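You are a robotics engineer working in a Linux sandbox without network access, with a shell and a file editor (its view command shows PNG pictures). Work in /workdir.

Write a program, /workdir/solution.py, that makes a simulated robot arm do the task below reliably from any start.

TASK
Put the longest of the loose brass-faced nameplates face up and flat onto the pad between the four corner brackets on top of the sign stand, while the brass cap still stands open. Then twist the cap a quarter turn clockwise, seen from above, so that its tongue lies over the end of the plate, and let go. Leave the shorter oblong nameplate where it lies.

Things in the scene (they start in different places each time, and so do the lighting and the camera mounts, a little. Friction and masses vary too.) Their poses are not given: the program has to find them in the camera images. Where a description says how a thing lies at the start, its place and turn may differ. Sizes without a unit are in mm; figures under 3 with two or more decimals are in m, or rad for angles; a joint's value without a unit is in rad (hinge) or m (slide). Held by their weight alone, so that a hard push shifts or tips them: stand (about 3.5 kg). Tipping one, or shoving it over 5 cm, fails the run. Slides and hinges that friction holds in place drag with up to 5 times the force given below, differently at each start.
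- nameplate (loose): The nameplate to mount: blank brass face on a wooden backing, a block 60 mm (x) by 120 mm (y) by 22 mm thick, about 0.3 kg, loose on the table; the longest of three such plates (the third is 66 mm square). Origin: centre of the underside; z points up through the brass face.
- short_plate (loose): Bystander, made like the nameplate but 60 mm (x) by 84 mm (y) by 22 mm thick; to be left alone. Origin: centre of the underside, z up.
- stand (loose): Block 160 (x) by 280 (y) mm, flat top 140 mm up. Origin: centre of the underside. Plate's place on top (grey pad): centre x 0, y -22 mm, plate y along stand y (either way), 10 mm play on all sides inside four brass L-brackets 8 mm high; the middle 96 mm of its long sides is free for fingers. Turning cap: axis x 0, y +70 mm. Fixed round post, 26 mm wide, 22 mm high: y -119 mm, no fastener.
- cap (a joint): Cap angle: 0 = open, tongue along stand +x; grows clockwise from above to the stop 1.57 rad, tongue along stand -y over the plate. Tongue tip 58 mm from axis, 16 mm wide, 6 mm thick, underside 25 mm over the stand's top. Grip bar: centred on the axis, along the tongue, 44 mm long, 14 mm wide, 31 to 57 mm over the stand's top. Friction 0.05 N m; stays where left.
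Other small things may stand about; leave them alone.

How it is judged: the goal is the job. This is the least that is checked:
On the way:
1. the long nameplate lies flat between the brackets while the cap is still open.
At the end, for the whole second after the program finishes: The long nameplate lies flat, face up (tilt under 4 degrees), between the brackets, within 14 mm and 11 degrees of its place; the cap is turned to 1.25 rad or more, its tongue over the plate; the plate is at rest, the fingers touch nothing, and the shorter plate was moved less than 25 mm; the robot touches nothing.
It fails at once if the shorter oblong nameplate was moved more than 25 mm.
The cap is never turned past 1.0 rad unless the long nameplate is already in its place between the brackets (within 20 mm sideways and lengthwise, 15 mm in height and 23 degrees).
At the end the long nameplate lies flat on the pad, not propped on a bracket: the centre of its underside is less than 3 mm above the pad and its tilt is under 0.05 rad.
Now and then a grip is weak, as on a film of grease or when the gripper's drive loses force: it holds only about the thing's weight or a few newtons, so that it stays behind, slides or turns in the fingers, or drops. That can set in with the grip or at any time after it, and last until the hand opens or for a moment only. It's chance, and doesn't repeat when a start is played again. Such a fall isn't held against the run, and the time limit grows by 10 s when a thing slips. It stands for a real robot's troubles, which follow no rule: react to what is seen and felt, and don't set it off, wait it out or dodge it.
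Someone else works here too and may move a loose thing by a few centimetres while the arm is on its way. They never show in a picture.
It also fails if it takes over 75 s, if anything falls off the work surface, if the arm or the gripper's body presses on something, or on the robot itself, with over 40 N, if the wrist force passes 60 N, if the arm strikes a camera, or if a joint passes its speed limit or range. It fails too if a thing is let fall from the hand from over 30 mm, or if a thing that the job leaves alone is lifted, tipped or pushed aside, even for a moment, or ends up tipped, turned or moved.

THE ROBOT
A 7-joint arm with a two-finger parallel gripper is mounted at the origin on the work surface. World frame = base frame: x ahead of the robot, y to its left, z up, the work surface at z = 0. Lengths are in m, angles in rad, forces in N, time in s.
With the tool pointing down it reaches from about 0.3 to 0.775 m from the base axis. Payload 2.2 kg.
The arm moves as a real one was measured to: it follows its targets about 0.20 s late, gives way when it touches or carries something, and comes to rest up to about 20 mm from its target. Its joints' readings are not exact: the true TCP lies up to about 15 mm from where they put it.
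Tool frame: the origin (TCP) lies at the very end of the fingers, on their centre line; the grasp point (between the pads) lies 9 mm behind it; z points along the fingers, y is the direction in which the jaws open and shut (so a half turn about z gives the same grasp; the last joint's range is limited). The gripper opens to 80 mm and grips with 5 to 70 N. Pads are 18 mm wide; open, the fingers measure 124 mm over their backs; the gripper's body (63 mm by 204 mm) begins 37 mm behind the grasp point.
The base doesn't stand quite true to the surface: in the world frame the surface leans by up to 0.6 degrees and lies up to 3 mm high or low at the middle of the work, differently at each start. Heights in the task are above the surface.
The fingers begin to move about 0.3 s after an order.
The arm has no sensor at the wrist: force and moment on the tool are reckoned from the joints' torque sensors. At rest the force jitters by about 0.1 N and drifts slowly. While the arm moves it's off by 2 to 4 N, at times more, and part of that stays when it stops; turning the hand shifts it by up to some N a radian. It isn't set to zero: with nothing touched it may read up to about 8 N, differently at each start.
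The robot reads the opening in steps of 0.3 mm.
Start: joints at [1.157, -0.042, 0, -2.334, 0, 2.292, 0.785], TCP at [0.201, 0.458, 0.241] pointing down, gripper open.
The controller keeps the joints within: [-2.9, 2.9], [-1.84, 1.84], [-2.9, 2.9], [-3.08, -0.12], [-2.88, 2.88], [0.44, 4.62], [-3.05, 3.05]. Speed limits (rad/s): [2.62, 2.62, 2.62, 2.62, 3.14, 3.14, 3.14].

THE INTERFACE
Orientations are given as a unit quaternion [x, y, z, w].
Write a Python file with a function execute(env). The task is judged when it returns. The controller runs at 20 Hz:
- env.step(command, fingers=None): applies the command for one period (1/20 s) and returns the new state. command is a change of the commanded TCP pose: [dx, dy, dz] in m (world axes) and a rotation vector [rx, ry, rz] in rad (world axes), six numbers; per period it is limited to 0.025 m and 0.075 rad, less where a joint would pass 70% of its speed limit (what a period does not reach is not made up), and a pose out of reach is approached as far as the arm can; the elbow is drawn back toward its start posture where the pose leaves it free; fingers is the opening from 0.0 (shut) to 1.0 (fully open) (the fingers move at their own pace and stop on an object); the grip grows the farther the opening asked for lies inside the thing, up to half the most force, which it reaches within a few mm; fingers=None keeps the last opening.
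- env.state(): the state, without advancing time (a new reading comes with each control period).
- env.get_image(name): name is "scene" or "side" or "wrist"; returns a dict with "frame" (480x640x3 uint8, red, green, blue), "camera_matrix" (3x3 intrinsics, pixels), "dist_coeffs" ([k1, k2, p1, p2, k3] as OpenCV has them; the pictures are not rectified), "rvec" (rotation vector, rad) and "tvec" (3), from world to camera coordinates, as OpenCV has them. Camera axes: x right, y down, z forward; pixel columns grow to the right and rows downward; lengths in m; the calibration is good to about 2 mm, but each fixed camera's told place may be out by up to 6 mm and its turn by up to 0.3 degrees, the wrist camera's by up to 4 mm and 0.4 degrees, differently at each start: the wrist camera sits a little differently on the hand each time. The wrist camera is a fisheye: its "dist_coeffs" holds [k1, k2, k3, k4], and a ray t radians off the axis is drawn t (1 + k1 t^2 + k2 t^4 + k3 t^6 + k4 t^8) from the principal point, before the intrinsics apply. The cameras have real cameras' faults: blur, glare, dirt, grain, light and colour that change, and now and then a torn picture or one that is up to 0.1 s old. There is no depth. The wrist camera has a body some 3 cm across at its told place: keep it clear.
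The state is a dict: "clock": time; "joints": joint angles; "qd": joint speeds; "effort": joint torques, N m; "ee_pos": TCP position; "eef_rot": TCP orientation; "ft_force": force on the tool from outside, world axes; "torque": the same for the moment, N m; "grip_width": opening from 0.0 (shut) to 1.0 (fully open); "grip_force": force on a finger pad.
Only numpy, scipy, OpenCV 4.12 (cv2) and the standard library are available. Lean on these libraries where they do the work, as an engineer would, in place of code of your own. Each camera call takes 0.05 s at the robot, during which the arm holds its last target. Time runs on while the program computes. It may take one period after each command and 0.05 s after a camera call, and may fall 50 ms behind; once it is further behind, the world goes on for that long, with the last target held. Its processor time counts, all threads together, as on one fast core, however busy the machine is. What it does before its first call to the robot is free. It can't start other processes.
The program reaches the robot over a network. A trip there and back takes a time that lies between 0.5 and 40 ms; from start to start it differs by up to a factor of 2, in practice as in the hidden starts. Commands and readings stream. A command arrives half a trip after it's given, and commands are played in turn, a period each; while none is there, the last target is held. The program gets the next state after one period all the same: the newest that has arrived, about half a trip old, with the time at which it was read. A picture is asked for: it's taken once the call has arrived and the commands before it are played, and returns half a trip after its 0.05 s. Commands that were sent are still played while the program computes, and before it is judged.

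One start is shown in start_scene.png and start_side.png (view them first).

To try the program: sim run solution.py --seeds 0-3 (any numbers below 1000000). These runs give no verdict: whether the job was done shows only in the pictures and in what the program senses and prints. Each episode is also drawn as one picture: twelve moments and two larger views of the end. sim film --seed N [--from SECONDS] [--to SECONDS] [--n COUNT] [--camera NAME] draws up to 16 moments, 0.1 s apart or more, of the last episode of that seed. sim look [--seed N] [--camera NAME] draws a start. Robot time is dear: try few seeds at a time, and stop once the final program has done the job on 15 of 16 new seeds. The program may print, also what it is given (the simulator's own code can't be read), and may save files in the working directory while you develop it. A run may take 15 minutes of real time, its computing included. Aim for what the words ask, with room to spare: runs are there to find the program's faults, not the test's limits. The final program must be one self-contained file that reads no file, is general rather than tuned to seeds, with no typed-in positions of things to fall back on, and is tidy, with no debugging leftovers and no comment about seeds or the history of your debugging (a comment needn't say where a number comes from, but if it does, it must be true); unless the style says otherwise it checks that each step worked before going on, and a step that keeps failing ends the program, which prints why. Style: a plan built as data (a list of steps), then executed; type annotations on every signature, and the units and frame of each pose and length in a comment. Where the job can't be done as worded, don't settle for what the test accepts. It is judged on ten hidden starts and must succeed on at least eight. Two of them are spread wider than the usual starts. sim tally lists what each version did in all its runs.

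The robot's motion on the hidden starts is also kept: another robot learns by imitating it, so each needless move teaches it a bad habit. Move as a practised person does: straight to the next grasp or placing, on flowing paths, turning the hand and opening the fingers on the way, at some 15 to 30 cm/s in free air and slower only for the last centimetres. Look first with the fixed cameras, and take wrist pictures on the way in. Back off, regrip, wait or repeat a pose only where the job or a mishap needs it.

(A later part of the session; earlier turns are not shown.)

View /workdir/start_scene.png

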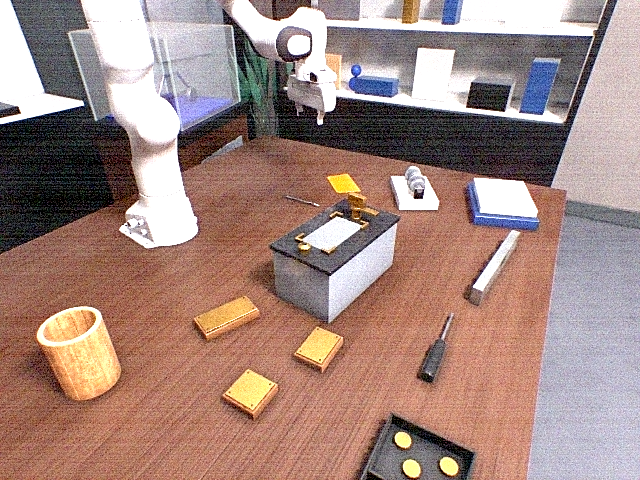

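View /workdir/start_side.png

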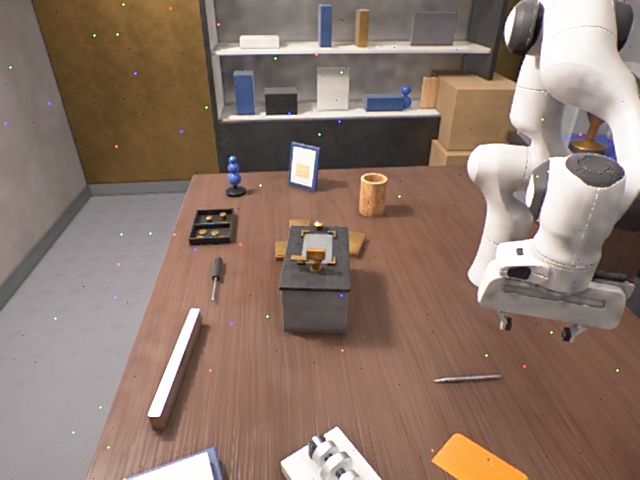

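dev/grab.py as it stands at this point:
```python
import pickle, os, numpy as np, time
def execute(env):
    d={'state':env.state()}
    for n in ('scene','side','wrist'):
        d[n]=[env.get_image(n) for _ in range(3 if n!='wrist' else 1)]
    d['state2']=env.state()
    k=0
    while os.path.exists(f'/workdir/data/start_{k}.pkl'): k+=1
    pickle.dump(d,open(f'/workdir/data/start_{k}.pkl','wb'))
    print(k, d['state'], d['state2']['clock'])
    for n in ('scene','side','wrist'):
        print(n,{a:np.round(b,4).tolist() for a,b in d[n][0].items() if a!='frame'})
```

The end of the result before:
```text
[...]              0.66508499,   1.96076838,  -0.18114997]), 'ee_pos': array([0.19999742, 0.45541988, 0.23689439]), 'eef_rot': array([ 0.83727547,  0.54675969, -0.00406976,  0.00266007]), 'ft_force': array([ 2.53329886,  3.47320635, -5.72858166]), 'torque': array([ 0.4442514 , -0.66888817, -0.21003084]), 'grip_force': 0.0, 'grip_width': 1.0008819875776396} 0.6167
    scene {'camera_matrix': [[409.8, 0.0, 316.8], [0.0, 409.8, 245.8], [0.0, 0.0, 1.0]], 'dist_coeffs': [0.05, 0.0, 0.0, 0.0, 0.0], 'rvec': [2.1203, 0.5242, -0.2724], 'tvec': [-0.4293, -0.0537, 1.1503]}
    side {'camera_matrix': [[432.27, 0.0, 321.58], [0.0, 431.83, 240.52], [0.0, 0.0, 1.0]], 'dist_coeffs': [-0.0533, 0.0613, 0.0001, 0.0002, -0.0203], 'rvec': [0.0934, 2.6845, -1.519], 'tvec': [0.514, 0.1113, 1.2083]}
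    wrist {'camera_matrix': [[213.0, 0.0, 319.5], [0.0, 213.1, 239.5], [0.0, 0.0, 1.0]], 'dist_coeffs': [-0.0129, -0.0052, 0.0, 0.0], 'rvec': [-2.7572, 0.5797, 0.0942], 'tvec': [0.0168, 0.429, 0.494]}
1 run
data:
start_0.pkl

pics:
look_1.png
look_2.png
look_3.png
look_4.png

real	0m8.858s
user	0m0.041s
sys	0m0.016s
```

```bash
cd /workdir; cat > dev/a.py <<'E'
import pickle,numpy as np,cv2
from scipy.spatial.transform import Rotation as R
np.set_printoptions(precision=4,suppress=True)
d=pickle.load(open('data/start_0.pkl','rb'))
s=d['state2'];Rt=R.from_quat(s['eef_rot']).as_matrix()
print(s)
for n in ('scene','side','wrist'):
    i=d[n][0];Rc=cv2.Rodrigues(np.array(i['rvec']))[0];C=-Rc.T@i['tvec']
    print(n,C,Rc[2], i.keys())
print(Rt.T@(C-s['ee_pos']));print(Rt.T@Rc.T)
cv2.imwrite('pics/t.png',np.vstack([np.hstack([i['frame'] for i in d[n]]) for n in ('scene','side')])[...,::-1])
E
python3 dev/a.py
```

```text
{'clock': 0.6167, 'joints': array([ 1.1569, -0.0376,  0.0001, -2.3394,  0.    ,  2.2921,  0.7854]), 'qd': array([-0.0001, -0.0003, -0.0002,  0.0001, -0.0003, -0.0004,  0.0002]), 'effort': array([  0.6074, -30.2166,   0.5274,  22.3561,   0.7147,   2.0387,
        -0.2469]), 'ee_pos': array([0.2   , 0.4554, 0.2369]), 'eef_rot': array([ 0.8373,  0.5468, -0.0041,  0.0027]), 'ft_force': array([ 2.583 ,  3.1562, -5.6068]), 'torque': array([ 0.4029, -0.6586, -0.1969]), 'grip_force': 0.0, 'grip_width': 1.0008819875776396}
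scene [ 0.8336 -0.6687  0.6069] [-0.3819  0.7314 -0.565 ] dict_keys(['frame', 'camera_matrix', 'dist_coeffs', 'rvec', 'tvec'])
side [0.604  0.9337 0.7072] [-0.0782 -0.8541 -0.5142] dict_keys(['frame', 'camera_matrix', 'dist_coeffs', 'rvec', 'tvec'])
wrist [0.2118 0.5248 0.3287] [-0.1288 -0.2966 -0.9463] dict_keys(['frame', 'camera_matrix', 'dist_coeffs', 'rvec', 'tvec'])
[ 0.0674 -0.0171 -0.0925]
[[-0.0004 -0.9494 -0.3142]
 [ 1.     -0.0008  0.0013]
 [-0.0015 -0.3142  0.9494]]
```

```bash
cd /workdir; sed -i '/print/d;/for n in (.scene.,.side.,.wrist.):$/{x;s/^/x/;/xx/{x;d};x}' dev/grab.py; cat > dev/grab.py <<'E'
import pickle, os, numpy as np, time
def execute(env):
    d={'state':env.state()}
    for n in ('scene','side','wrist'):
        d[n]=[env.get_image(n) for _ in range(2 if n!='wrist' else 1)]
    d['state2']=env.state()
    k=0
    while os.path.exists(f'/workdir/data/start_{k}.pkl'): k+=1
    pickle.dump(d,open(f'/workdir/data/start_{k}.pkl','wb'))
    print(k)
E
time sim run dev/grab.py --seeds 1-15 | grep -v peaks | tr '\n' ' '; cat > dev/a.py <<'E'
import pickle,numpy as np,cv2
for n in ('scene','side'):
    ims=[pickle.load(open(f'data/start_{k}.pkl','rb'))[n][0]['frame'] for k in range(16)]
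    cv2.imwrite(f'pics/{n}.png',cv2.resize(np.vstack([np.hstack(ims[i*4:i*4+4]) for i in range(4)])[...,::-1],None,fx=.78,fy=.78,interpolation=cv2.INTER_AREA))
E
python3 dev/a.py
```

```text
seed 1: ran (1.75 s)   printed:     3 seed 2: ran (1.72 s)   printed:     2 seed 3: ran (1.75 s)   printed:     1 seed 4: ran (1.72 s)   printed:     4 seed 5: ran (1.75 s)   printed:     5 seed 6: ran (1.75 s)   printed:     6 seed 7: ran (1.74 s)   printed:     7 seed 8: ran (1.69 s)   printed:     8 seed 9: ran (1.71 s)   printed:     9 seed 10: ran (1.72 s)   printed:     10 seed 11: ran (1.74 s)   printed:     11 seed 12: ran (1.75 s)   printed:     12 seed 13: ran (1.72 s)   printed:     13 seed 14: ran (1.73 s)   printed:     14 seed 15: ran (1.75 s)   printed:     15 15 run 

real	0m35.793s
user	0m0.043s
sys	0m0.017s
```

```bash
cd /workdir; mv data/start_1.pkl data/t; mv data/start_3.pkl data/start_1.pkl; mv data/t data/start_3.pkl; python3 dev/a.py
```

View /workdir/pics/scene.png

View /workdir/pics/side.png

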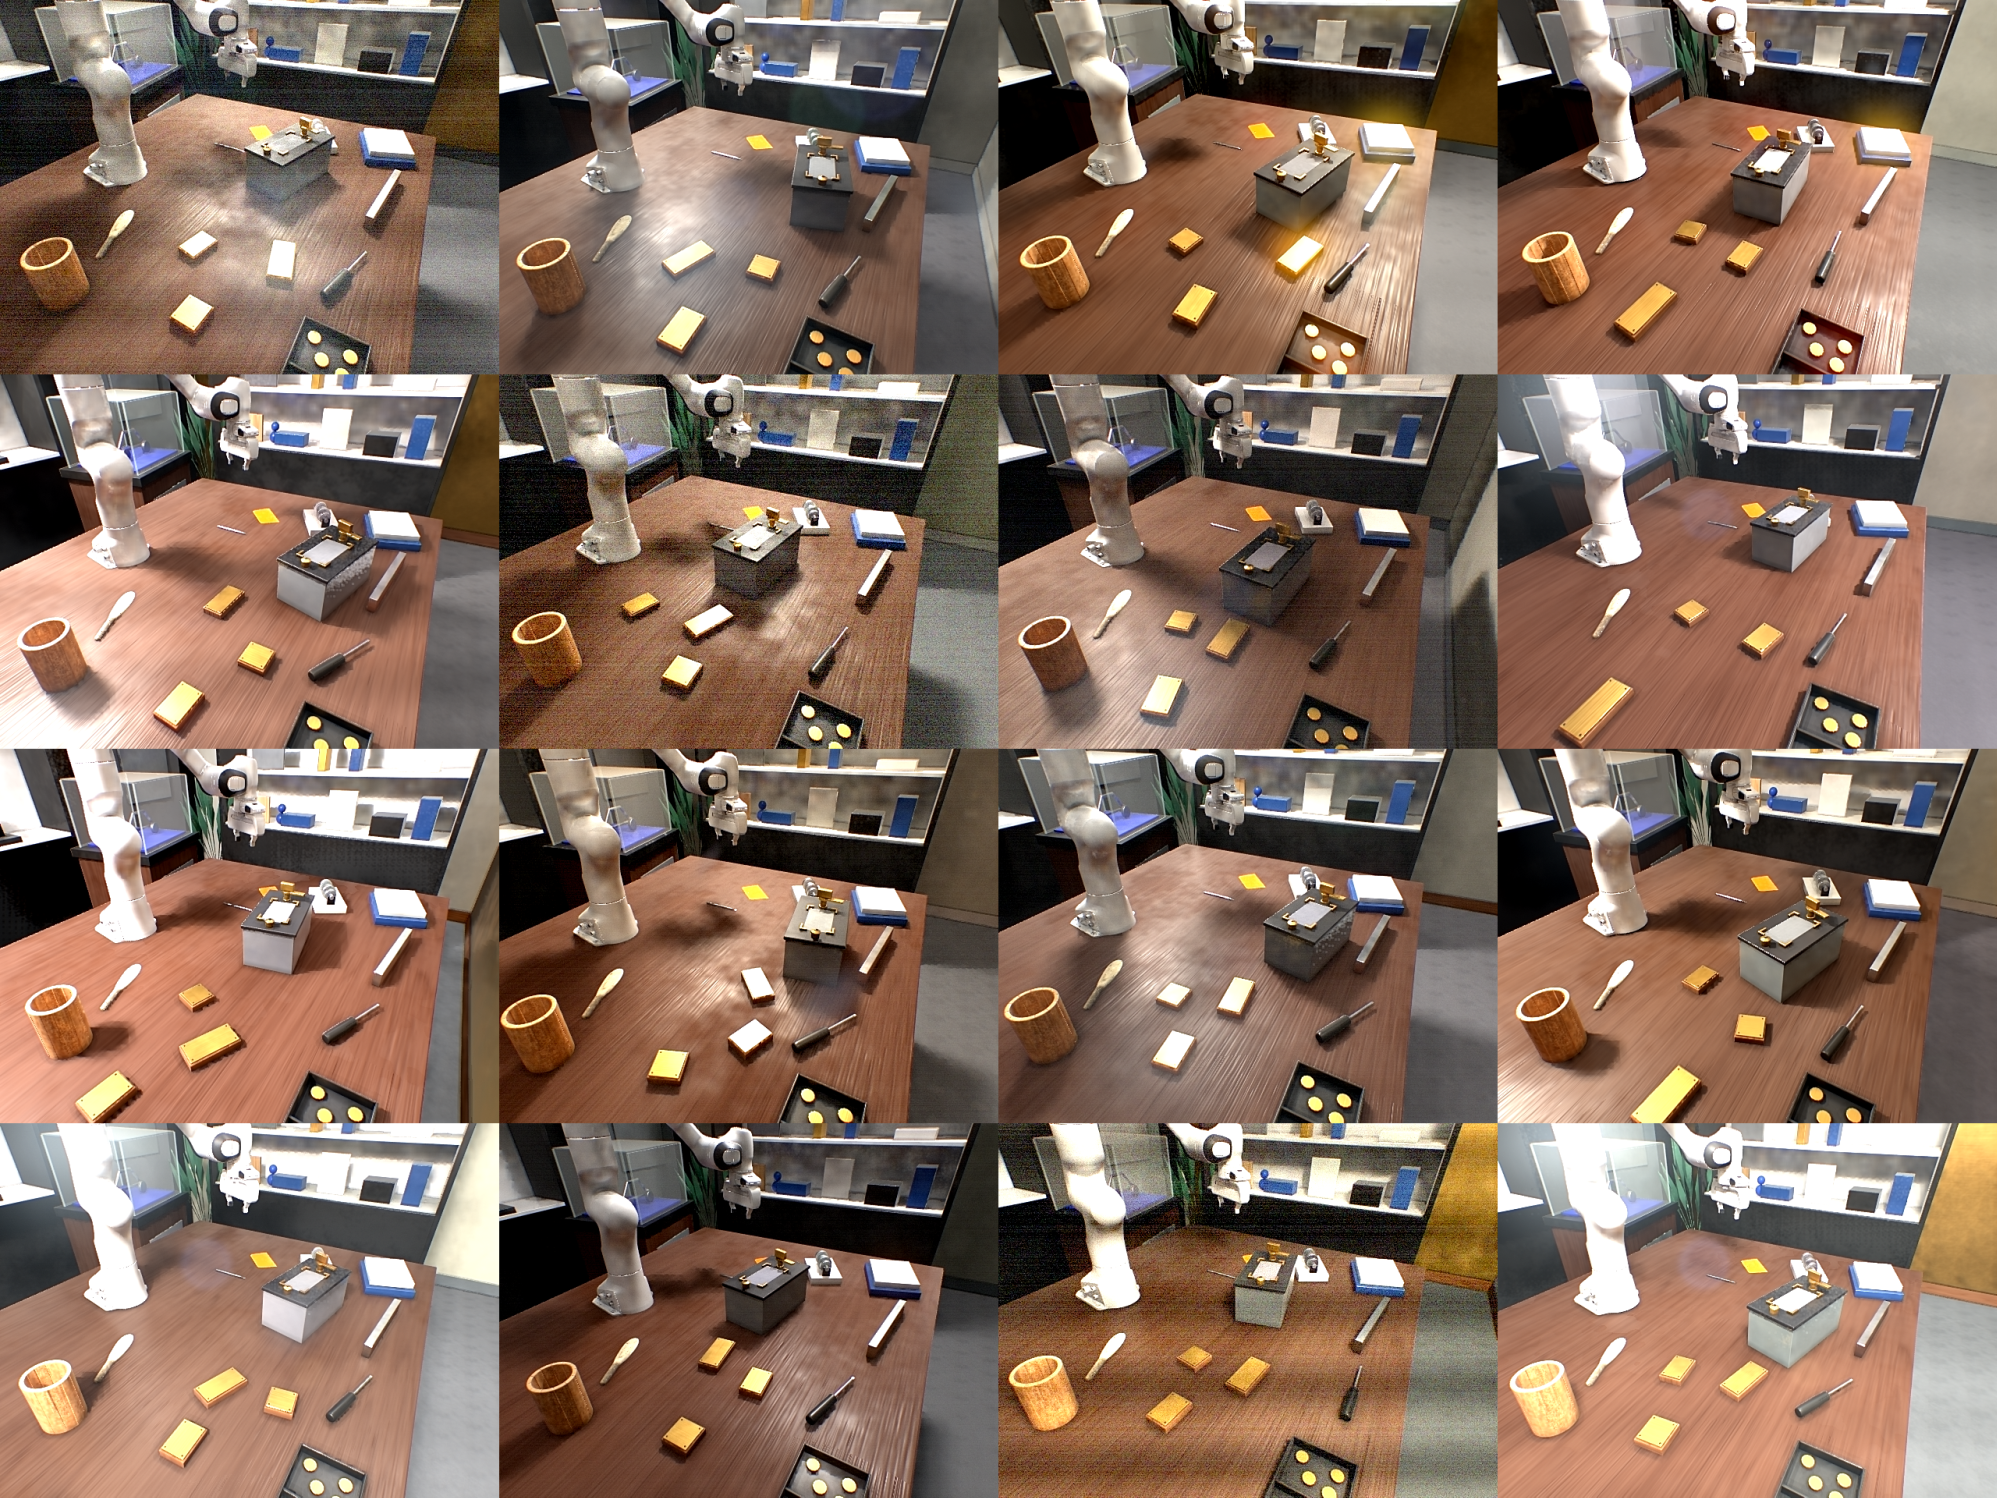

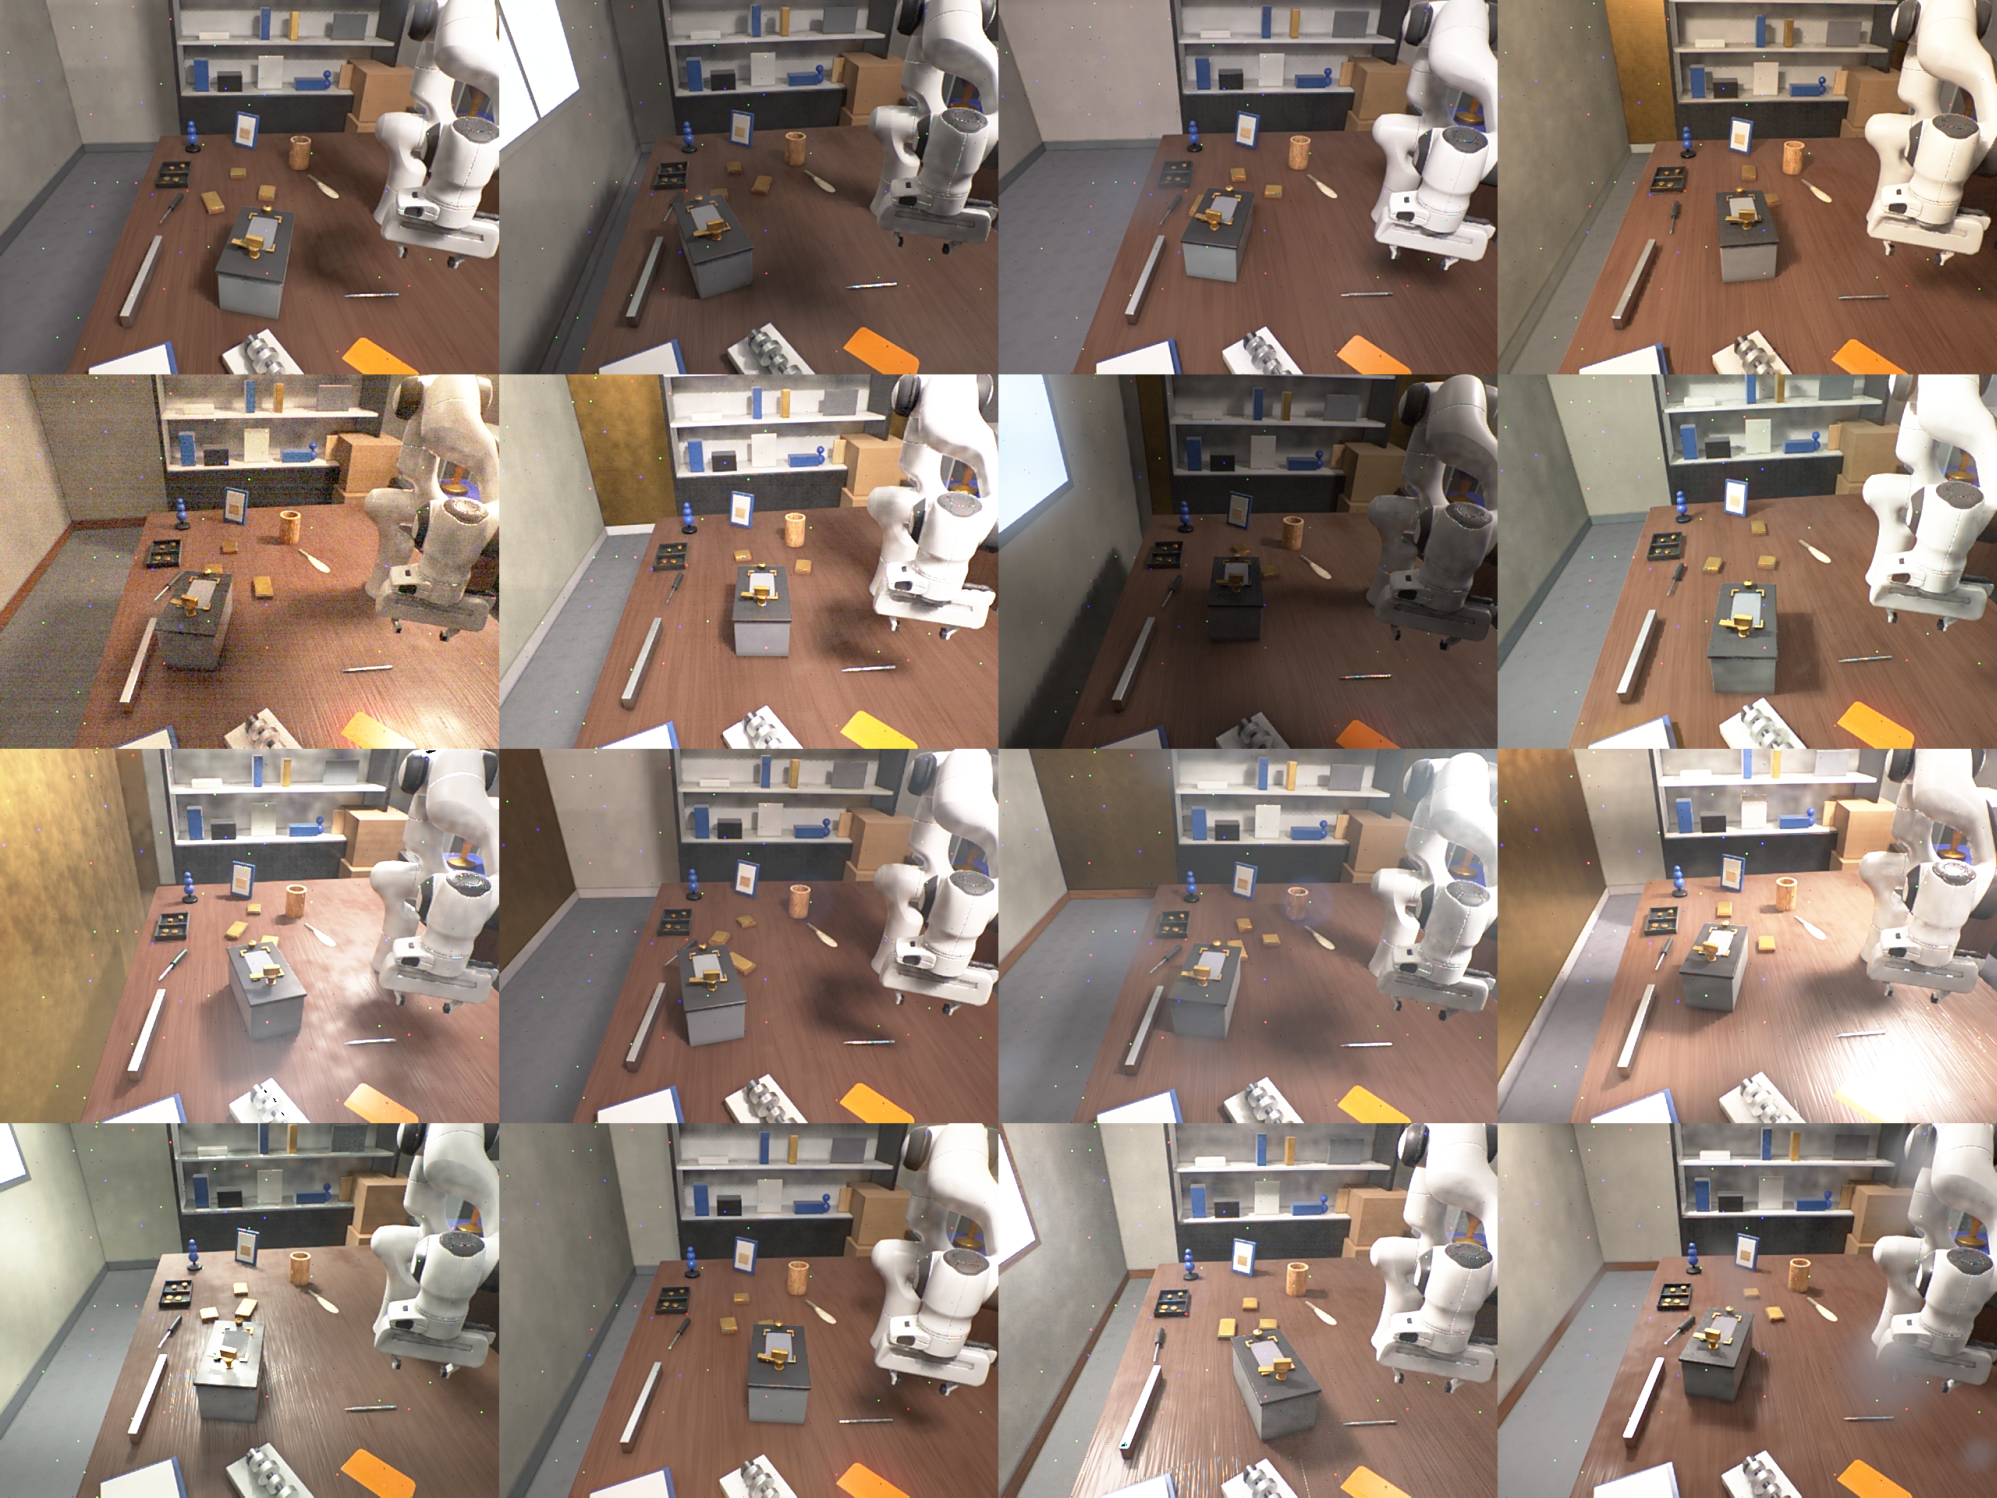

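```bash
cd /workdir; cat > dev/a.py <<'E'
import pickle,numpy as np,cv2
def rect(i,z,x0,x1,y0,y1,res):
    X,Y=np.meshgrid(np.arange(x0,x1,res),np.arange(y1,y0,-res))
    P=np.stack([X,Y,X*0+z],-1).reshape(-1,3)
    uv=cv2.projectPoints(P,i['rvec'],i['tvec'],i['camera_matrix'],i['dist_coeffs'])[0].reshape(*X.shape,2).astype(np.float32)
    return cv2.remap(i['frame'],uv,None,cv2.INTER_CUBIC)
D=[pickle.load(open(f'data/start_{k}.pkl','rb')) for k in range(16)]
ims=[rect(d['scene'][0],.022,.25,.85,-.55,.05,.00125) for d in D]
cv2.imwrite('pics/scene.png',np.vstack([np.hstack(ims[i*4:i*4+4]) for i in range(4)])[...,::-1])
ims=[np.hstack([rect(d[n][0],.14,.35,.8,-.2,.35,.0014) for n in('scene','side')]) for d in D[:12]]
cv2.imwrite('pics/side.png',np.vstack([np.hstack(ims[i*3:i*3+3]) for i in range(4)])[...,::-1])
E
python3 dev/a.py
```

View /workdir/pics/scene.png

View /workdir/pics/side.png

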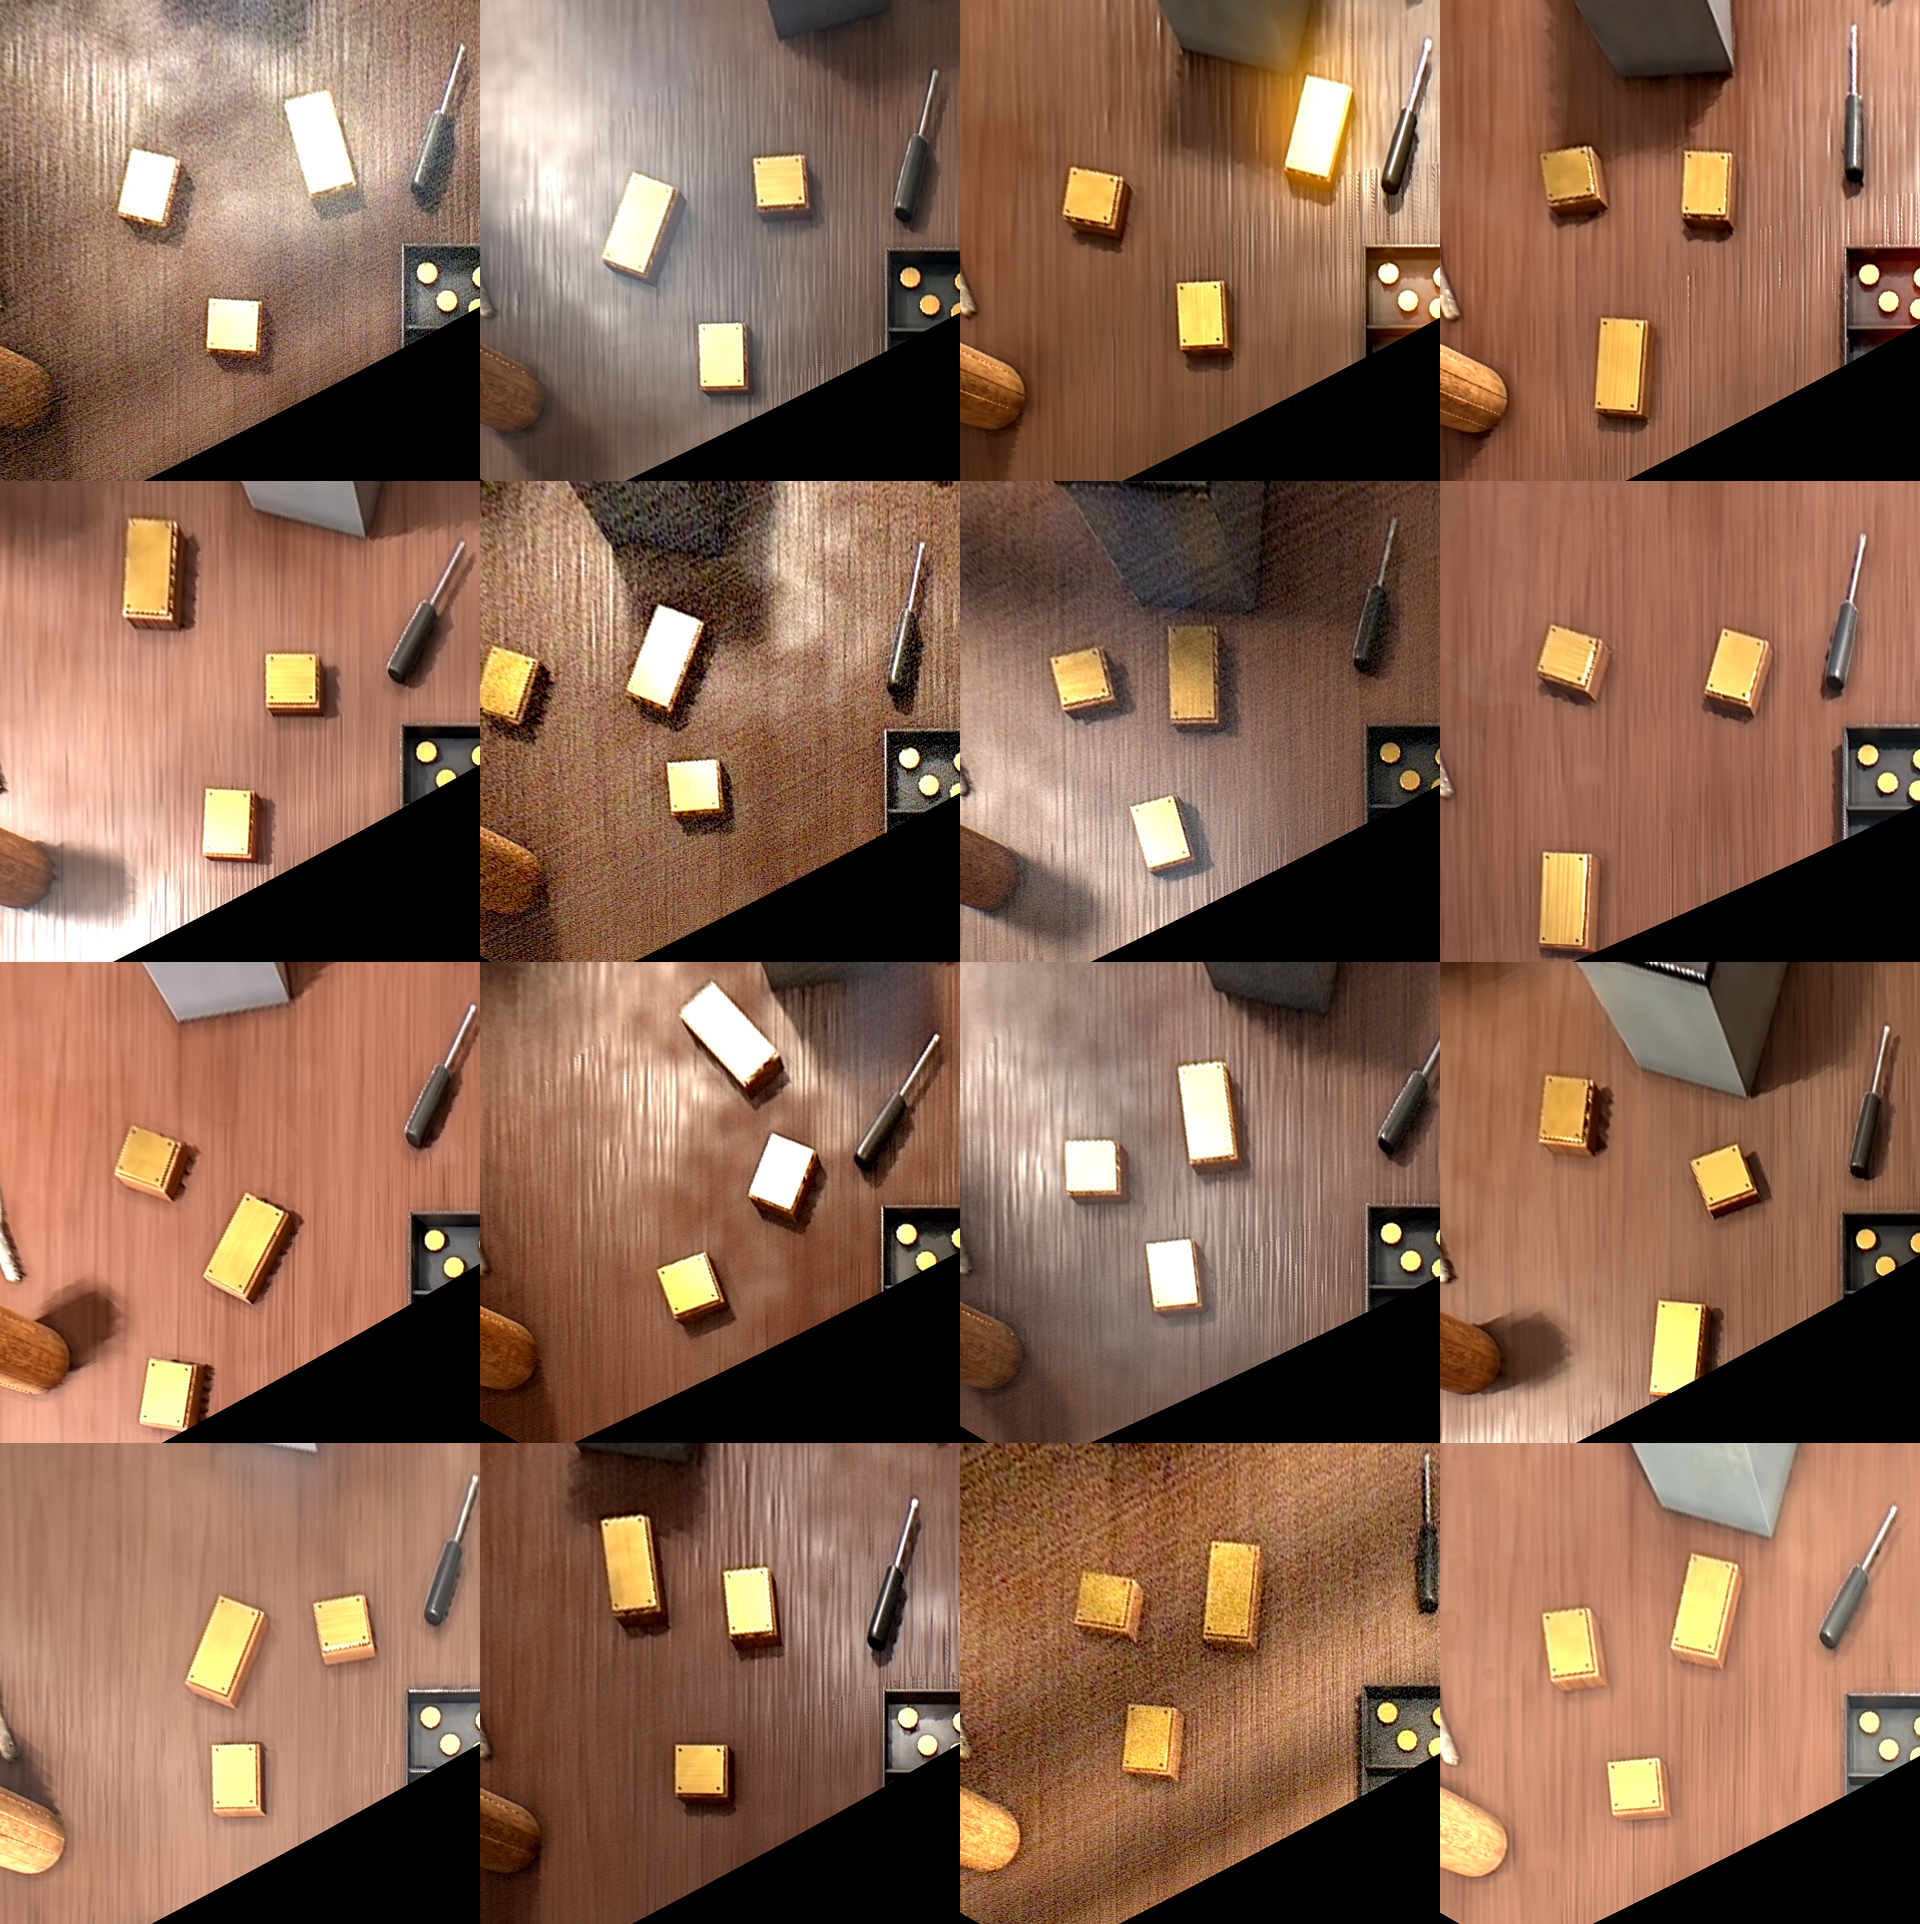

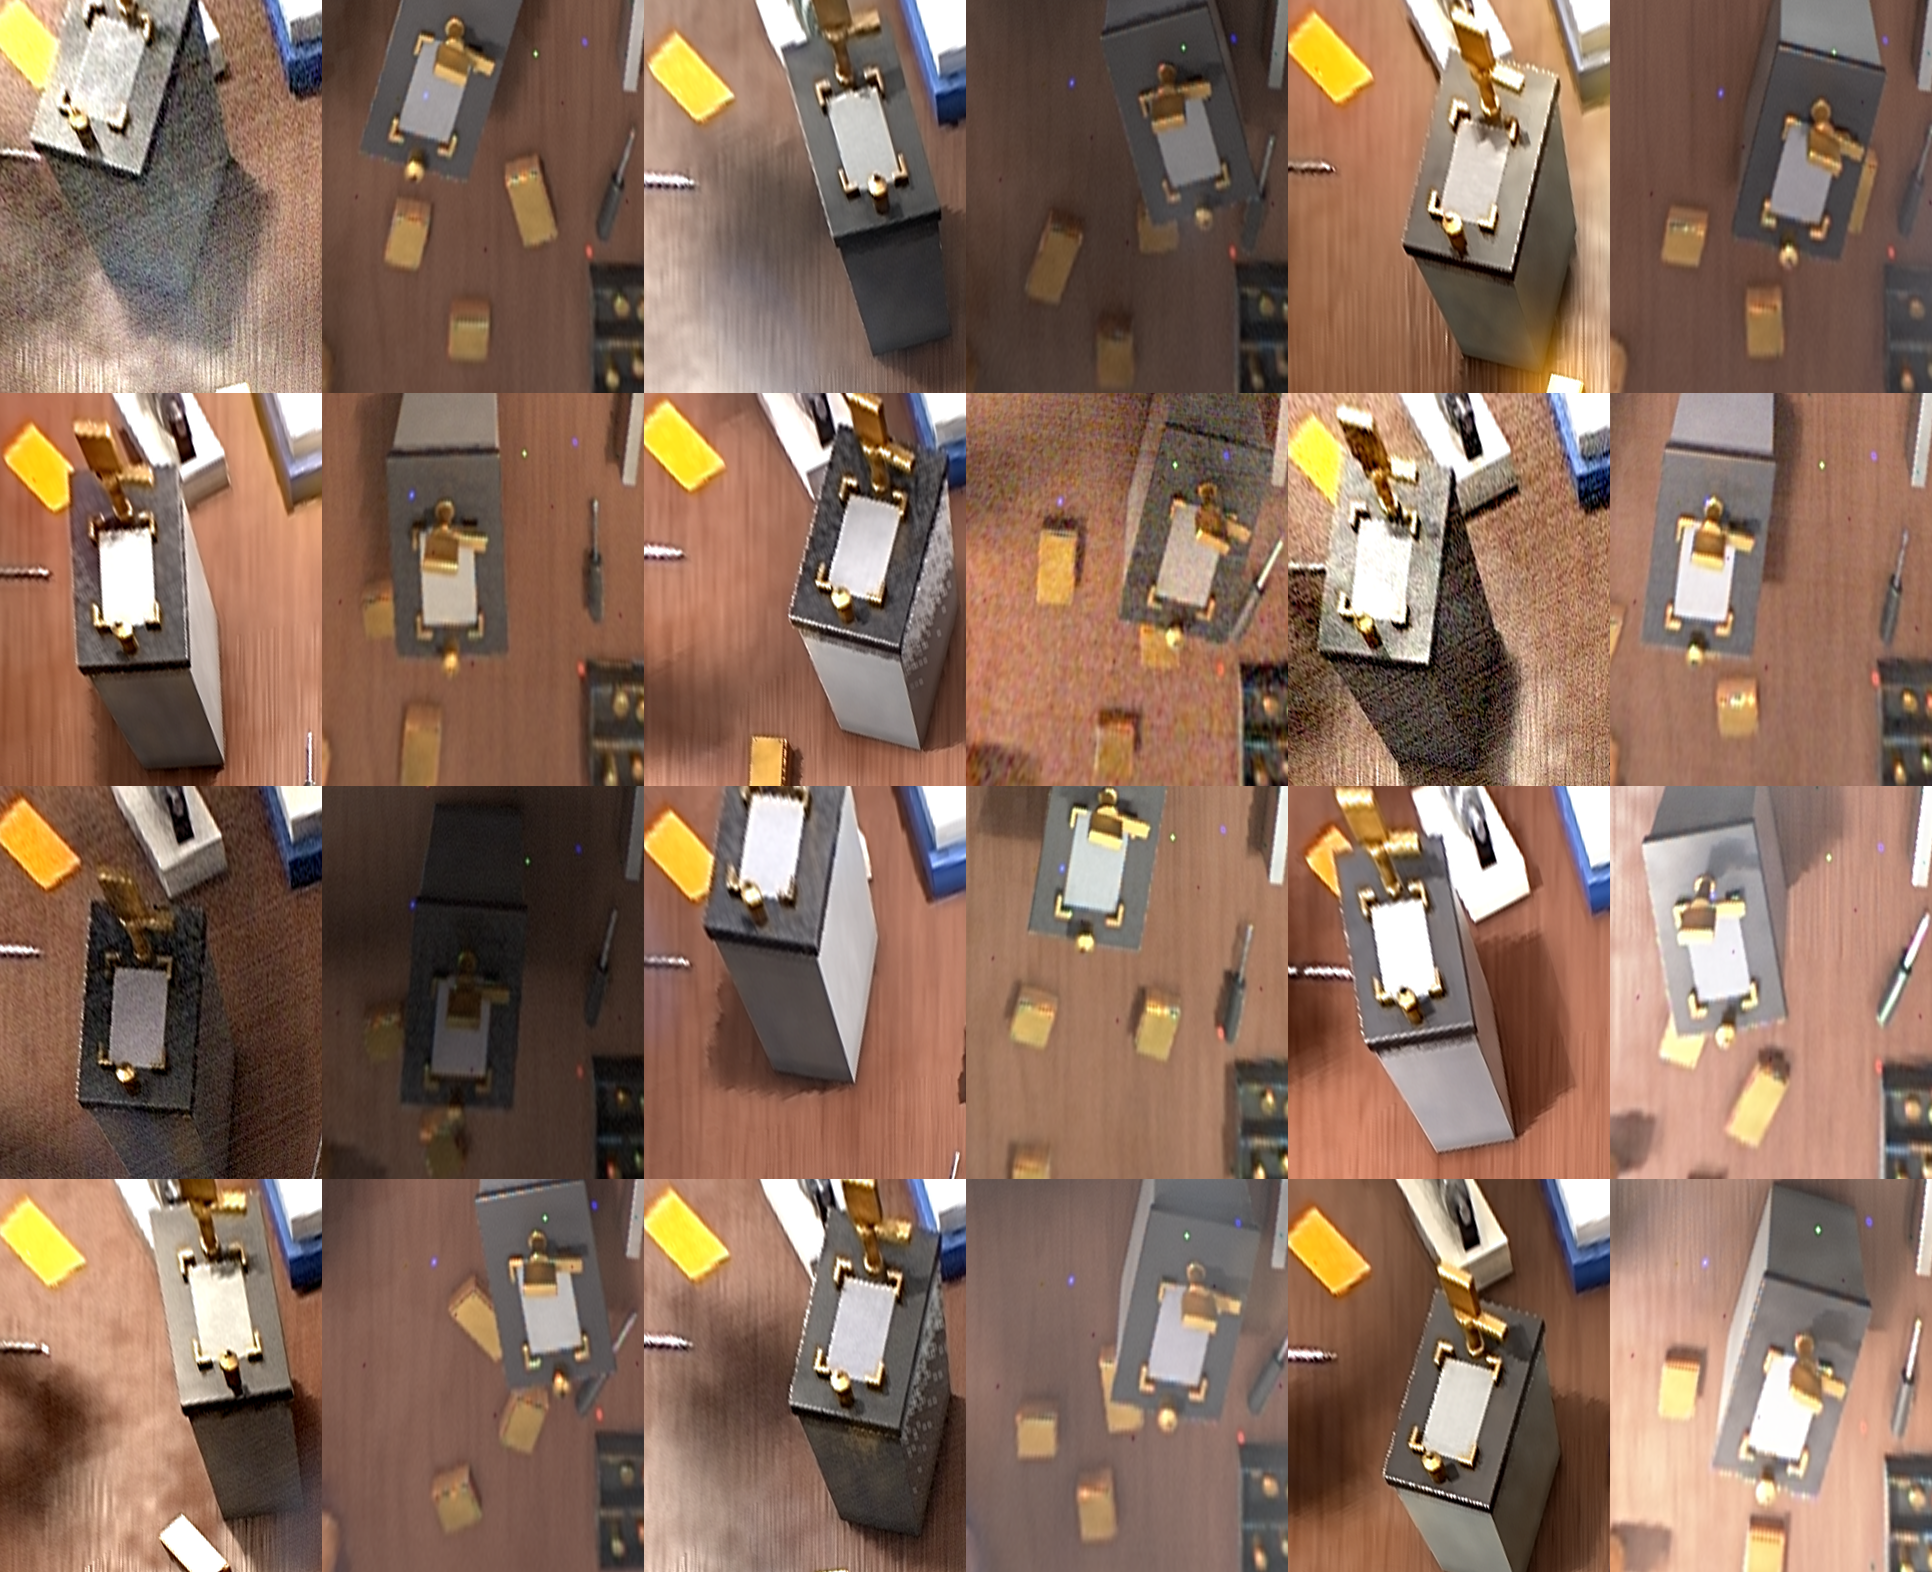

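```bash
cd /workdir; cat > dev/vis.py <<'E'
import numpy as np, cv2, time
from scipy.spatial.transform import Rotation
cv2.setNumThreads(1)
def rz(a): 
    c,s=np.cos(a),np.sin(a); return np.array([[c,-s,0],[s,c,0],[0,0,1.]])
class View:
    def __init__(s,shot,fisheye):
        s.frame=shot['frame'];s.K=np.array(shot['camera_matrix'],float);s.D=np.array(shot['dist_coeffs'],float)
        s.R=cv2.Rodrigues(np.array(shot['rvec'],float))[0];s.t=np.array(shot['tvec'],float).ravel();s.fisheye=fisheye
        s.eye=-s.R.T@s.t
        s.img=cv2.GaussianBlur(cv2.medianBlur(s.frame,3),(0,0),0.7).astype(np.float32)
    def project(s,P):
        c=P@s.R.T+s.t
        r=np.hypot(c[...,0],c[...,1])+1e-9
        if s.fisheye:
            t=np.arctan2(r,c[...,2]);k=s.D;q=t*t
            m=t*(1+q*(k[0]+q*(k[1]+q*(k[2]+q*k[3]))))/r;ok=t<1.35
        else:
            z=np.maximum(c[...,2],1e-3);q=(r/z)**2;k=s.D
            m=(1+q*(k[0]+q*(k[1]+q*k[4])))/z; ok=q<1.2
        uv=c[...,:2]*m[...,None]*np.diag(s.K)[:2]+s.K[:2,2]
        ok&=(uv[...,0]>1)&(uv[...,0]<638)&(uv[...,1]>1)&(uv[...,1]<478)
        return uv.astype(np.float32),ok
    def plane(s,c,half,res,img=None):
        n=int(half/res);g=np.arange(-n,n+1)*res
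        X,Y=np.meshgrid(g,g);P=np.stack([X,Y,0*X],-1)+c
        uv,ok=s.project(P)
        return cv2.remap(s.img if img is None else img,uv,None,cv2.INTER_LINEAR,borderMode=cv2.BORDER_REPLICATE),ok
BRASS=(0.,1.,-0.5);LIGHT=(.33,.34,.33);GREY=(-1.5,.75,.75)
def search(views,rects,c,half,res,yaws,keep=5):
    reach=max(np.hypot(r[1],abs(r[0])+r[2]) for r in rects)
    planes=[]
    for v in views:
        im,ok=v.plane(c,half+reach,res)
        fs=[]
        for r in rects:
            f=cv2.transform(im,np.array([r[3]],np.float32));fs.append(f)
        planes.append((fs,ok))
    n=im.shape[0];m=n//2;h=int(half/res)-2
    out=[]
    for yaw in yaws:
        M=cv2.getRotationMatrix2D((m,m),np.degrees(yaw),1)
        tot=0
        for fs,ok in planes:
            for f,(cy,hx,hy,_) in zip(fs,rects):
                w=cv2.warpAffine(f,M,(n,n),borderMode=cv2.BORDER_REPLICATE)
                cy,hx,hy=(int(round(a/res)) for a in (cy,hx,hy))
                gx=cv2.blur(cv2.Sobel(w,cv2.CV_32F,1,0,ksize=1),(1,hy))
                gy=cv2.blur(cv2.Sobel(w,cv2.CV_32F,0,1,ksize=1),(2*hx-1,1))
                for g,dx,dy,sg in ((gx,-hx,-hy//2,1),(gx,hx,-hy//2,-1),(gx,-hx,hy//2,1),(gx,hx,hy//2,-1),(gy,0,-hy,1),(gy,0,hy,-1)):
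                    e=np.maximum(sg*g[m-h+cy+dy:m+h+1+cy+dy,m-h+dx:m+h+1+dx],0)
                    tot=tot+e/(e+10)
        tot/=6*len(rects)*len(views)
        for _ in range(keep):
            _,s,_,(i,j)=cv2.minMaxLoc(tot)
            out.append((s,np.r_[c+rz(yaw)@[(i-h)*res,(j-h)*res,0],yaw]))
            cv2.circle(tot,(i,j),int(.04/res),0,-1)
    out.sort(key=lambda a:-a[0]);res_=[]
    for s,p in out:
        if all(np.hypot(*(p-q)[:2])>.04 for _,q in res_):res_.append((s,p))
    return res_[:keep]
PLATE=[(0,.03,.06,BRASS)]
STAND=[(-.022,.033,.063,LIGHT),(0,.08,.14,GREY)]
if __name__=='__main__':
    import pickle
    np.set_printoptions(precision=3,suppress=True)
    for k in range(16):
        d=pickle.load(open(f'data/start_{k}.pkl','rb'))
        V=[View(d[n][0],False) for n in('scene','side')]
        t=time.process_time()
        a=search(V[:1],PLATE,np.array([.45,0,.022]),.65,.004,np.radians(np.arange(-90,90,6)),3)
        t1=time.process_time()
        b=search(V,STAND,np.array([.5,0,.14]),.4,.005,np.radians(np.arange(-180,180,6)),2)
        print(k,round(t1-t,2),round(time.process_time()-t1,2),*[f'{s:.2f}{p[[0,1,3]]}' for s,p in a],'|',*[f'{s:.2f}{p[[0,1,3]]}' for s,p in b])
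E
python3 dev/vis.py
```

```text
0 0.13 0.29 0.69[ 0.833 -0.354  0.105] 0.69[ 0.834 -0.308  0.838] 0.68[ 0.648 -0.125  0.209] | 0.50[ 0.512  0.248 -0.314] 0.44[0.5   0.208 2.723]
1 0.11 0.16 0.74[ 0.447 -0.23  -0.314] 0.68[ 0.834 -0.352  0.   ] 0.67[0.456 0.607 0.419] | 0.63[0.651 0.18  0.209] 0.63[ 0.659  0.141 -2.932]
2 0.08 0.19 0.70[ 0.697 -0.106 -0.209] 0.66[ 0.548 -0.323  0.105] 0.65[0.292 0.504 0.733] | 0.56[ 0.619  0.128 -0.209] 0.48[0.599 0.035 2.932]
3 0.08 0.19 0.80[ 0.476 -0.405 -0.105] 0.75[0.292 0.483 0.628] 0.67[ 0.582 -0.164  0.   ] | 0.71[0.525 0.115 0.   ] 0.69[ 0.525  0.075 -3.142]
4 0.1 0.26 0.82[ 0.436 -0.059 -0.105] 0.76[ 0.839 -0.347  0.209] 0.71[0.495 0.53  0.524] | 0.61[0.656 0.11  2.932] 0.54[ 0.675  0.147 -0.419]
5 0.13 0.29 0.87[ 0.479 -0.169 -0.314] 0.72[ 0.834 -0.348  0.   ] 0.70[0.275 0.506 0.628] | 0.69[ 0.487  0.117 -0.105] 0.54[0.473 0.033 3.037]
6 0.12 0.3 0.75[ 0.542 -0.192  0.   ] 0.64[ 0.835 -0.374  0.105] 0.62[0.453 0.611 0.314] | 0.61[ 0.544  0.041 -0.105] 0.56[0.54  0.001 3.037]
7 0.12 0.29 0.81[ 0.406 -0.472  0.   ] 0.68[0.282 0.516 0.733] 0.66[ 0.809 -0.32  -1.466] | 0.68[ 0.537  0.268 -0.209] 0.49[0.519 0.185 2.932]
8 0.08 0.23 0.86[ 0.555 -0.305 -0.419] 0.66[ 0.464 -0.473 -0.209] 0.65[ 0.831 -0.342 -0.314] | 0.63[0.506 0.136 0.105] 0.48[ 0.522  0.097 -2.723]
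9 0.1 0.25 0.82[ 0.559 -0.037  0.733] 0.74[ 0.839 -0.351  0.209] 0.66[0.289 0.501 0.733] | 0.65[ 0.666  0.158 -2.932] 0.51[ 0.678  0.099 -2.932]
10 0.09 0.21 0.81[ 0.557 -0.138  0.105] 0.72[ 0.84  -0.308  0.838] 0.68[ 0.843 -0.364  0.942] | 0.62[ 0.656  0.156 -0.209] 0.57[0.648 0.117 2.932]
11 0.09 0.3 0.84[ 0.545 -0.432 -0.105] 0.73[ 0.839 -0.351  0.209] 0.67[0.294 0.478 0.733] | 0.63[0.583 0.008 2.932] 0.62[ 0.599  0.047 -0.314]
12 0.12 0.28 0.81[ 0.529 -0.206 -0.419] 0.68[0.308 0.475 0.733] 0.68[ 0.543 -0.348  0.105] | 0.47[ 0.591  0.211 -0.209] 0.43[0.582 0.172 2.932]
13 0.1 0.27 0.84[ 0.436 -0.098  0.105] 0.66[ 0.83  -0.348  0.   ] 0.66[ 0.584 -0.131  0.105] | 0.69[ 0.444  0.187 -0.105] 0.54[0.436 0.107 3.037]
14 0.09 0.19 0.82[ 0.589 -0.135 -0.105] 0.72[ 0.814 -0.3   -1.571] 0.66[ 0.843 -0.343  0.314] | 0.66[0.478 0.225 0.209] 0.60[ 0.486  0.186 -2.932]
15 0.11 0.28 0.85[ 0.581 -0.155 -0.209] 0.68[ 0.834 -0.352  0.   ] 0.67[0.295 0.495 0.733] | 0.59[ 0.621  0.113 -0.314] 0.58[0.607 0.07  2.827]
```

```bash
cd /workdir; cat > dev/fly.py <<'E'
import pickle, os, sys, numpy as np
from scipy.spatial.transform import Rotation as R
P={0:((.648,-.125,.209),(.512,.248,-.314)),3:((.476,-.405,-.105),(.525,.115,0)),11:((.545,-.432,-.105),(.599,.047,-.314))}
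def execute(env):
    sh=env.get_image('scene')
    for k in P:
        if np.allclose(pickle.load(open(f'/workdir/data/start_{k}.pkl','rb'))['scene'][0]['tvec'],sh['tvec']):break
    p,s=P[k];side=1 if k!=3 else -1
    if k==0: side=1
    st=env.state();log=[];ims=[]
    cur=np.r_[.201,.458,.241,1.157]
    def go(g,T,f=None,pic=True,hold=12):
        nonlocal cur,st
        a=cur.copy();n=int(T*20)
        for i in range(n+hold):
            u=min(1,(i+1)/n);u=u*u*(3-2*u);x=a+(np.array(g)-a)*u;d=x-cur;cur=x
            st=env.step(np.r_[d[:3],0,0,d[3]],f);log.append((cur.copy(),st))
            if pic and (i%8==7 or i==n+hold-1): 
                im=env.get_image('wrist');ims.append((im,st,env.state()))
    def S(x,y): return s[0]+x*np.cos(s[2])-y*np.sin(s[2]),s[1]+x*np.sin(s[2])+y*np.cos(s[2])
    go([*S(0,0),.33,side*.7],1.5,hold=0)
    go([p[0],p[1],.25,p[2]+side*np.pi/2],2.,hold=0)
    go([p[0],p[1],.12,p[2]+side*np.pi/2],1)
    go([p[0],p[1],.06,p[2]+side*np.pi/2],.8,hold=20)
    go([p[0],p[1],.27,p[2]+side*np.pi/2],1.2,0.75,hold=0)
    go([*S(0,-.022),.27,s[2]+side*np.pi/2],1.6)
    go([*S(0,-.022),.21,s[2]+side*np.pi/2],.6)
    go([*S(0,-.022),.26,s[2]+side*np.pi/2],.6,hold=0)
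    go([*S(0,.07),.26,s[2]],1.6,.5)
    go([*S(0,.07),.225,s[2]],.6,.5)
    go([*S(0,.07),.225,s[2]-np.pi/2],1.8,0.)
    pickle.dump((log,ims),open(f'/workdir/data/fly_{k}.pkl','wb'))
E
sim run dev/fly.py --seeds 0,3,11 || true
```

```text
seed 0: ran (23.77 s)
  peaks (forces smoothed over 0.04 s; joint_speed as a share of its limit): {'wrist_N': 2.47, 'joint_speed': 0.47}
seed 3: ran (23.84 s, 0.08 s of it while the program computed)
  peaks (forces smoothed over 0.04 s; joint_speed as a share of its limit): {'wrist_N': 3.23, 'joint_speed': 0.39}; upsets: ['nameplate was moved 25 mm at 3.8 s']
seed 11: ran (23.72 s)
  peaks (forces smoothed over 0.04 s; joint_speed as a share of its limit): {'wrist_N': 3.4, 'joint_speed': 0.48}
seed 0 drawn, picture: /workdir/pics/film_19_0.png
seed 3 drawn, picture: /workdir/pics/film_19_3.png
seed 11 drawn, picture: /workdir/pics/film_19_11.png
3 run
```

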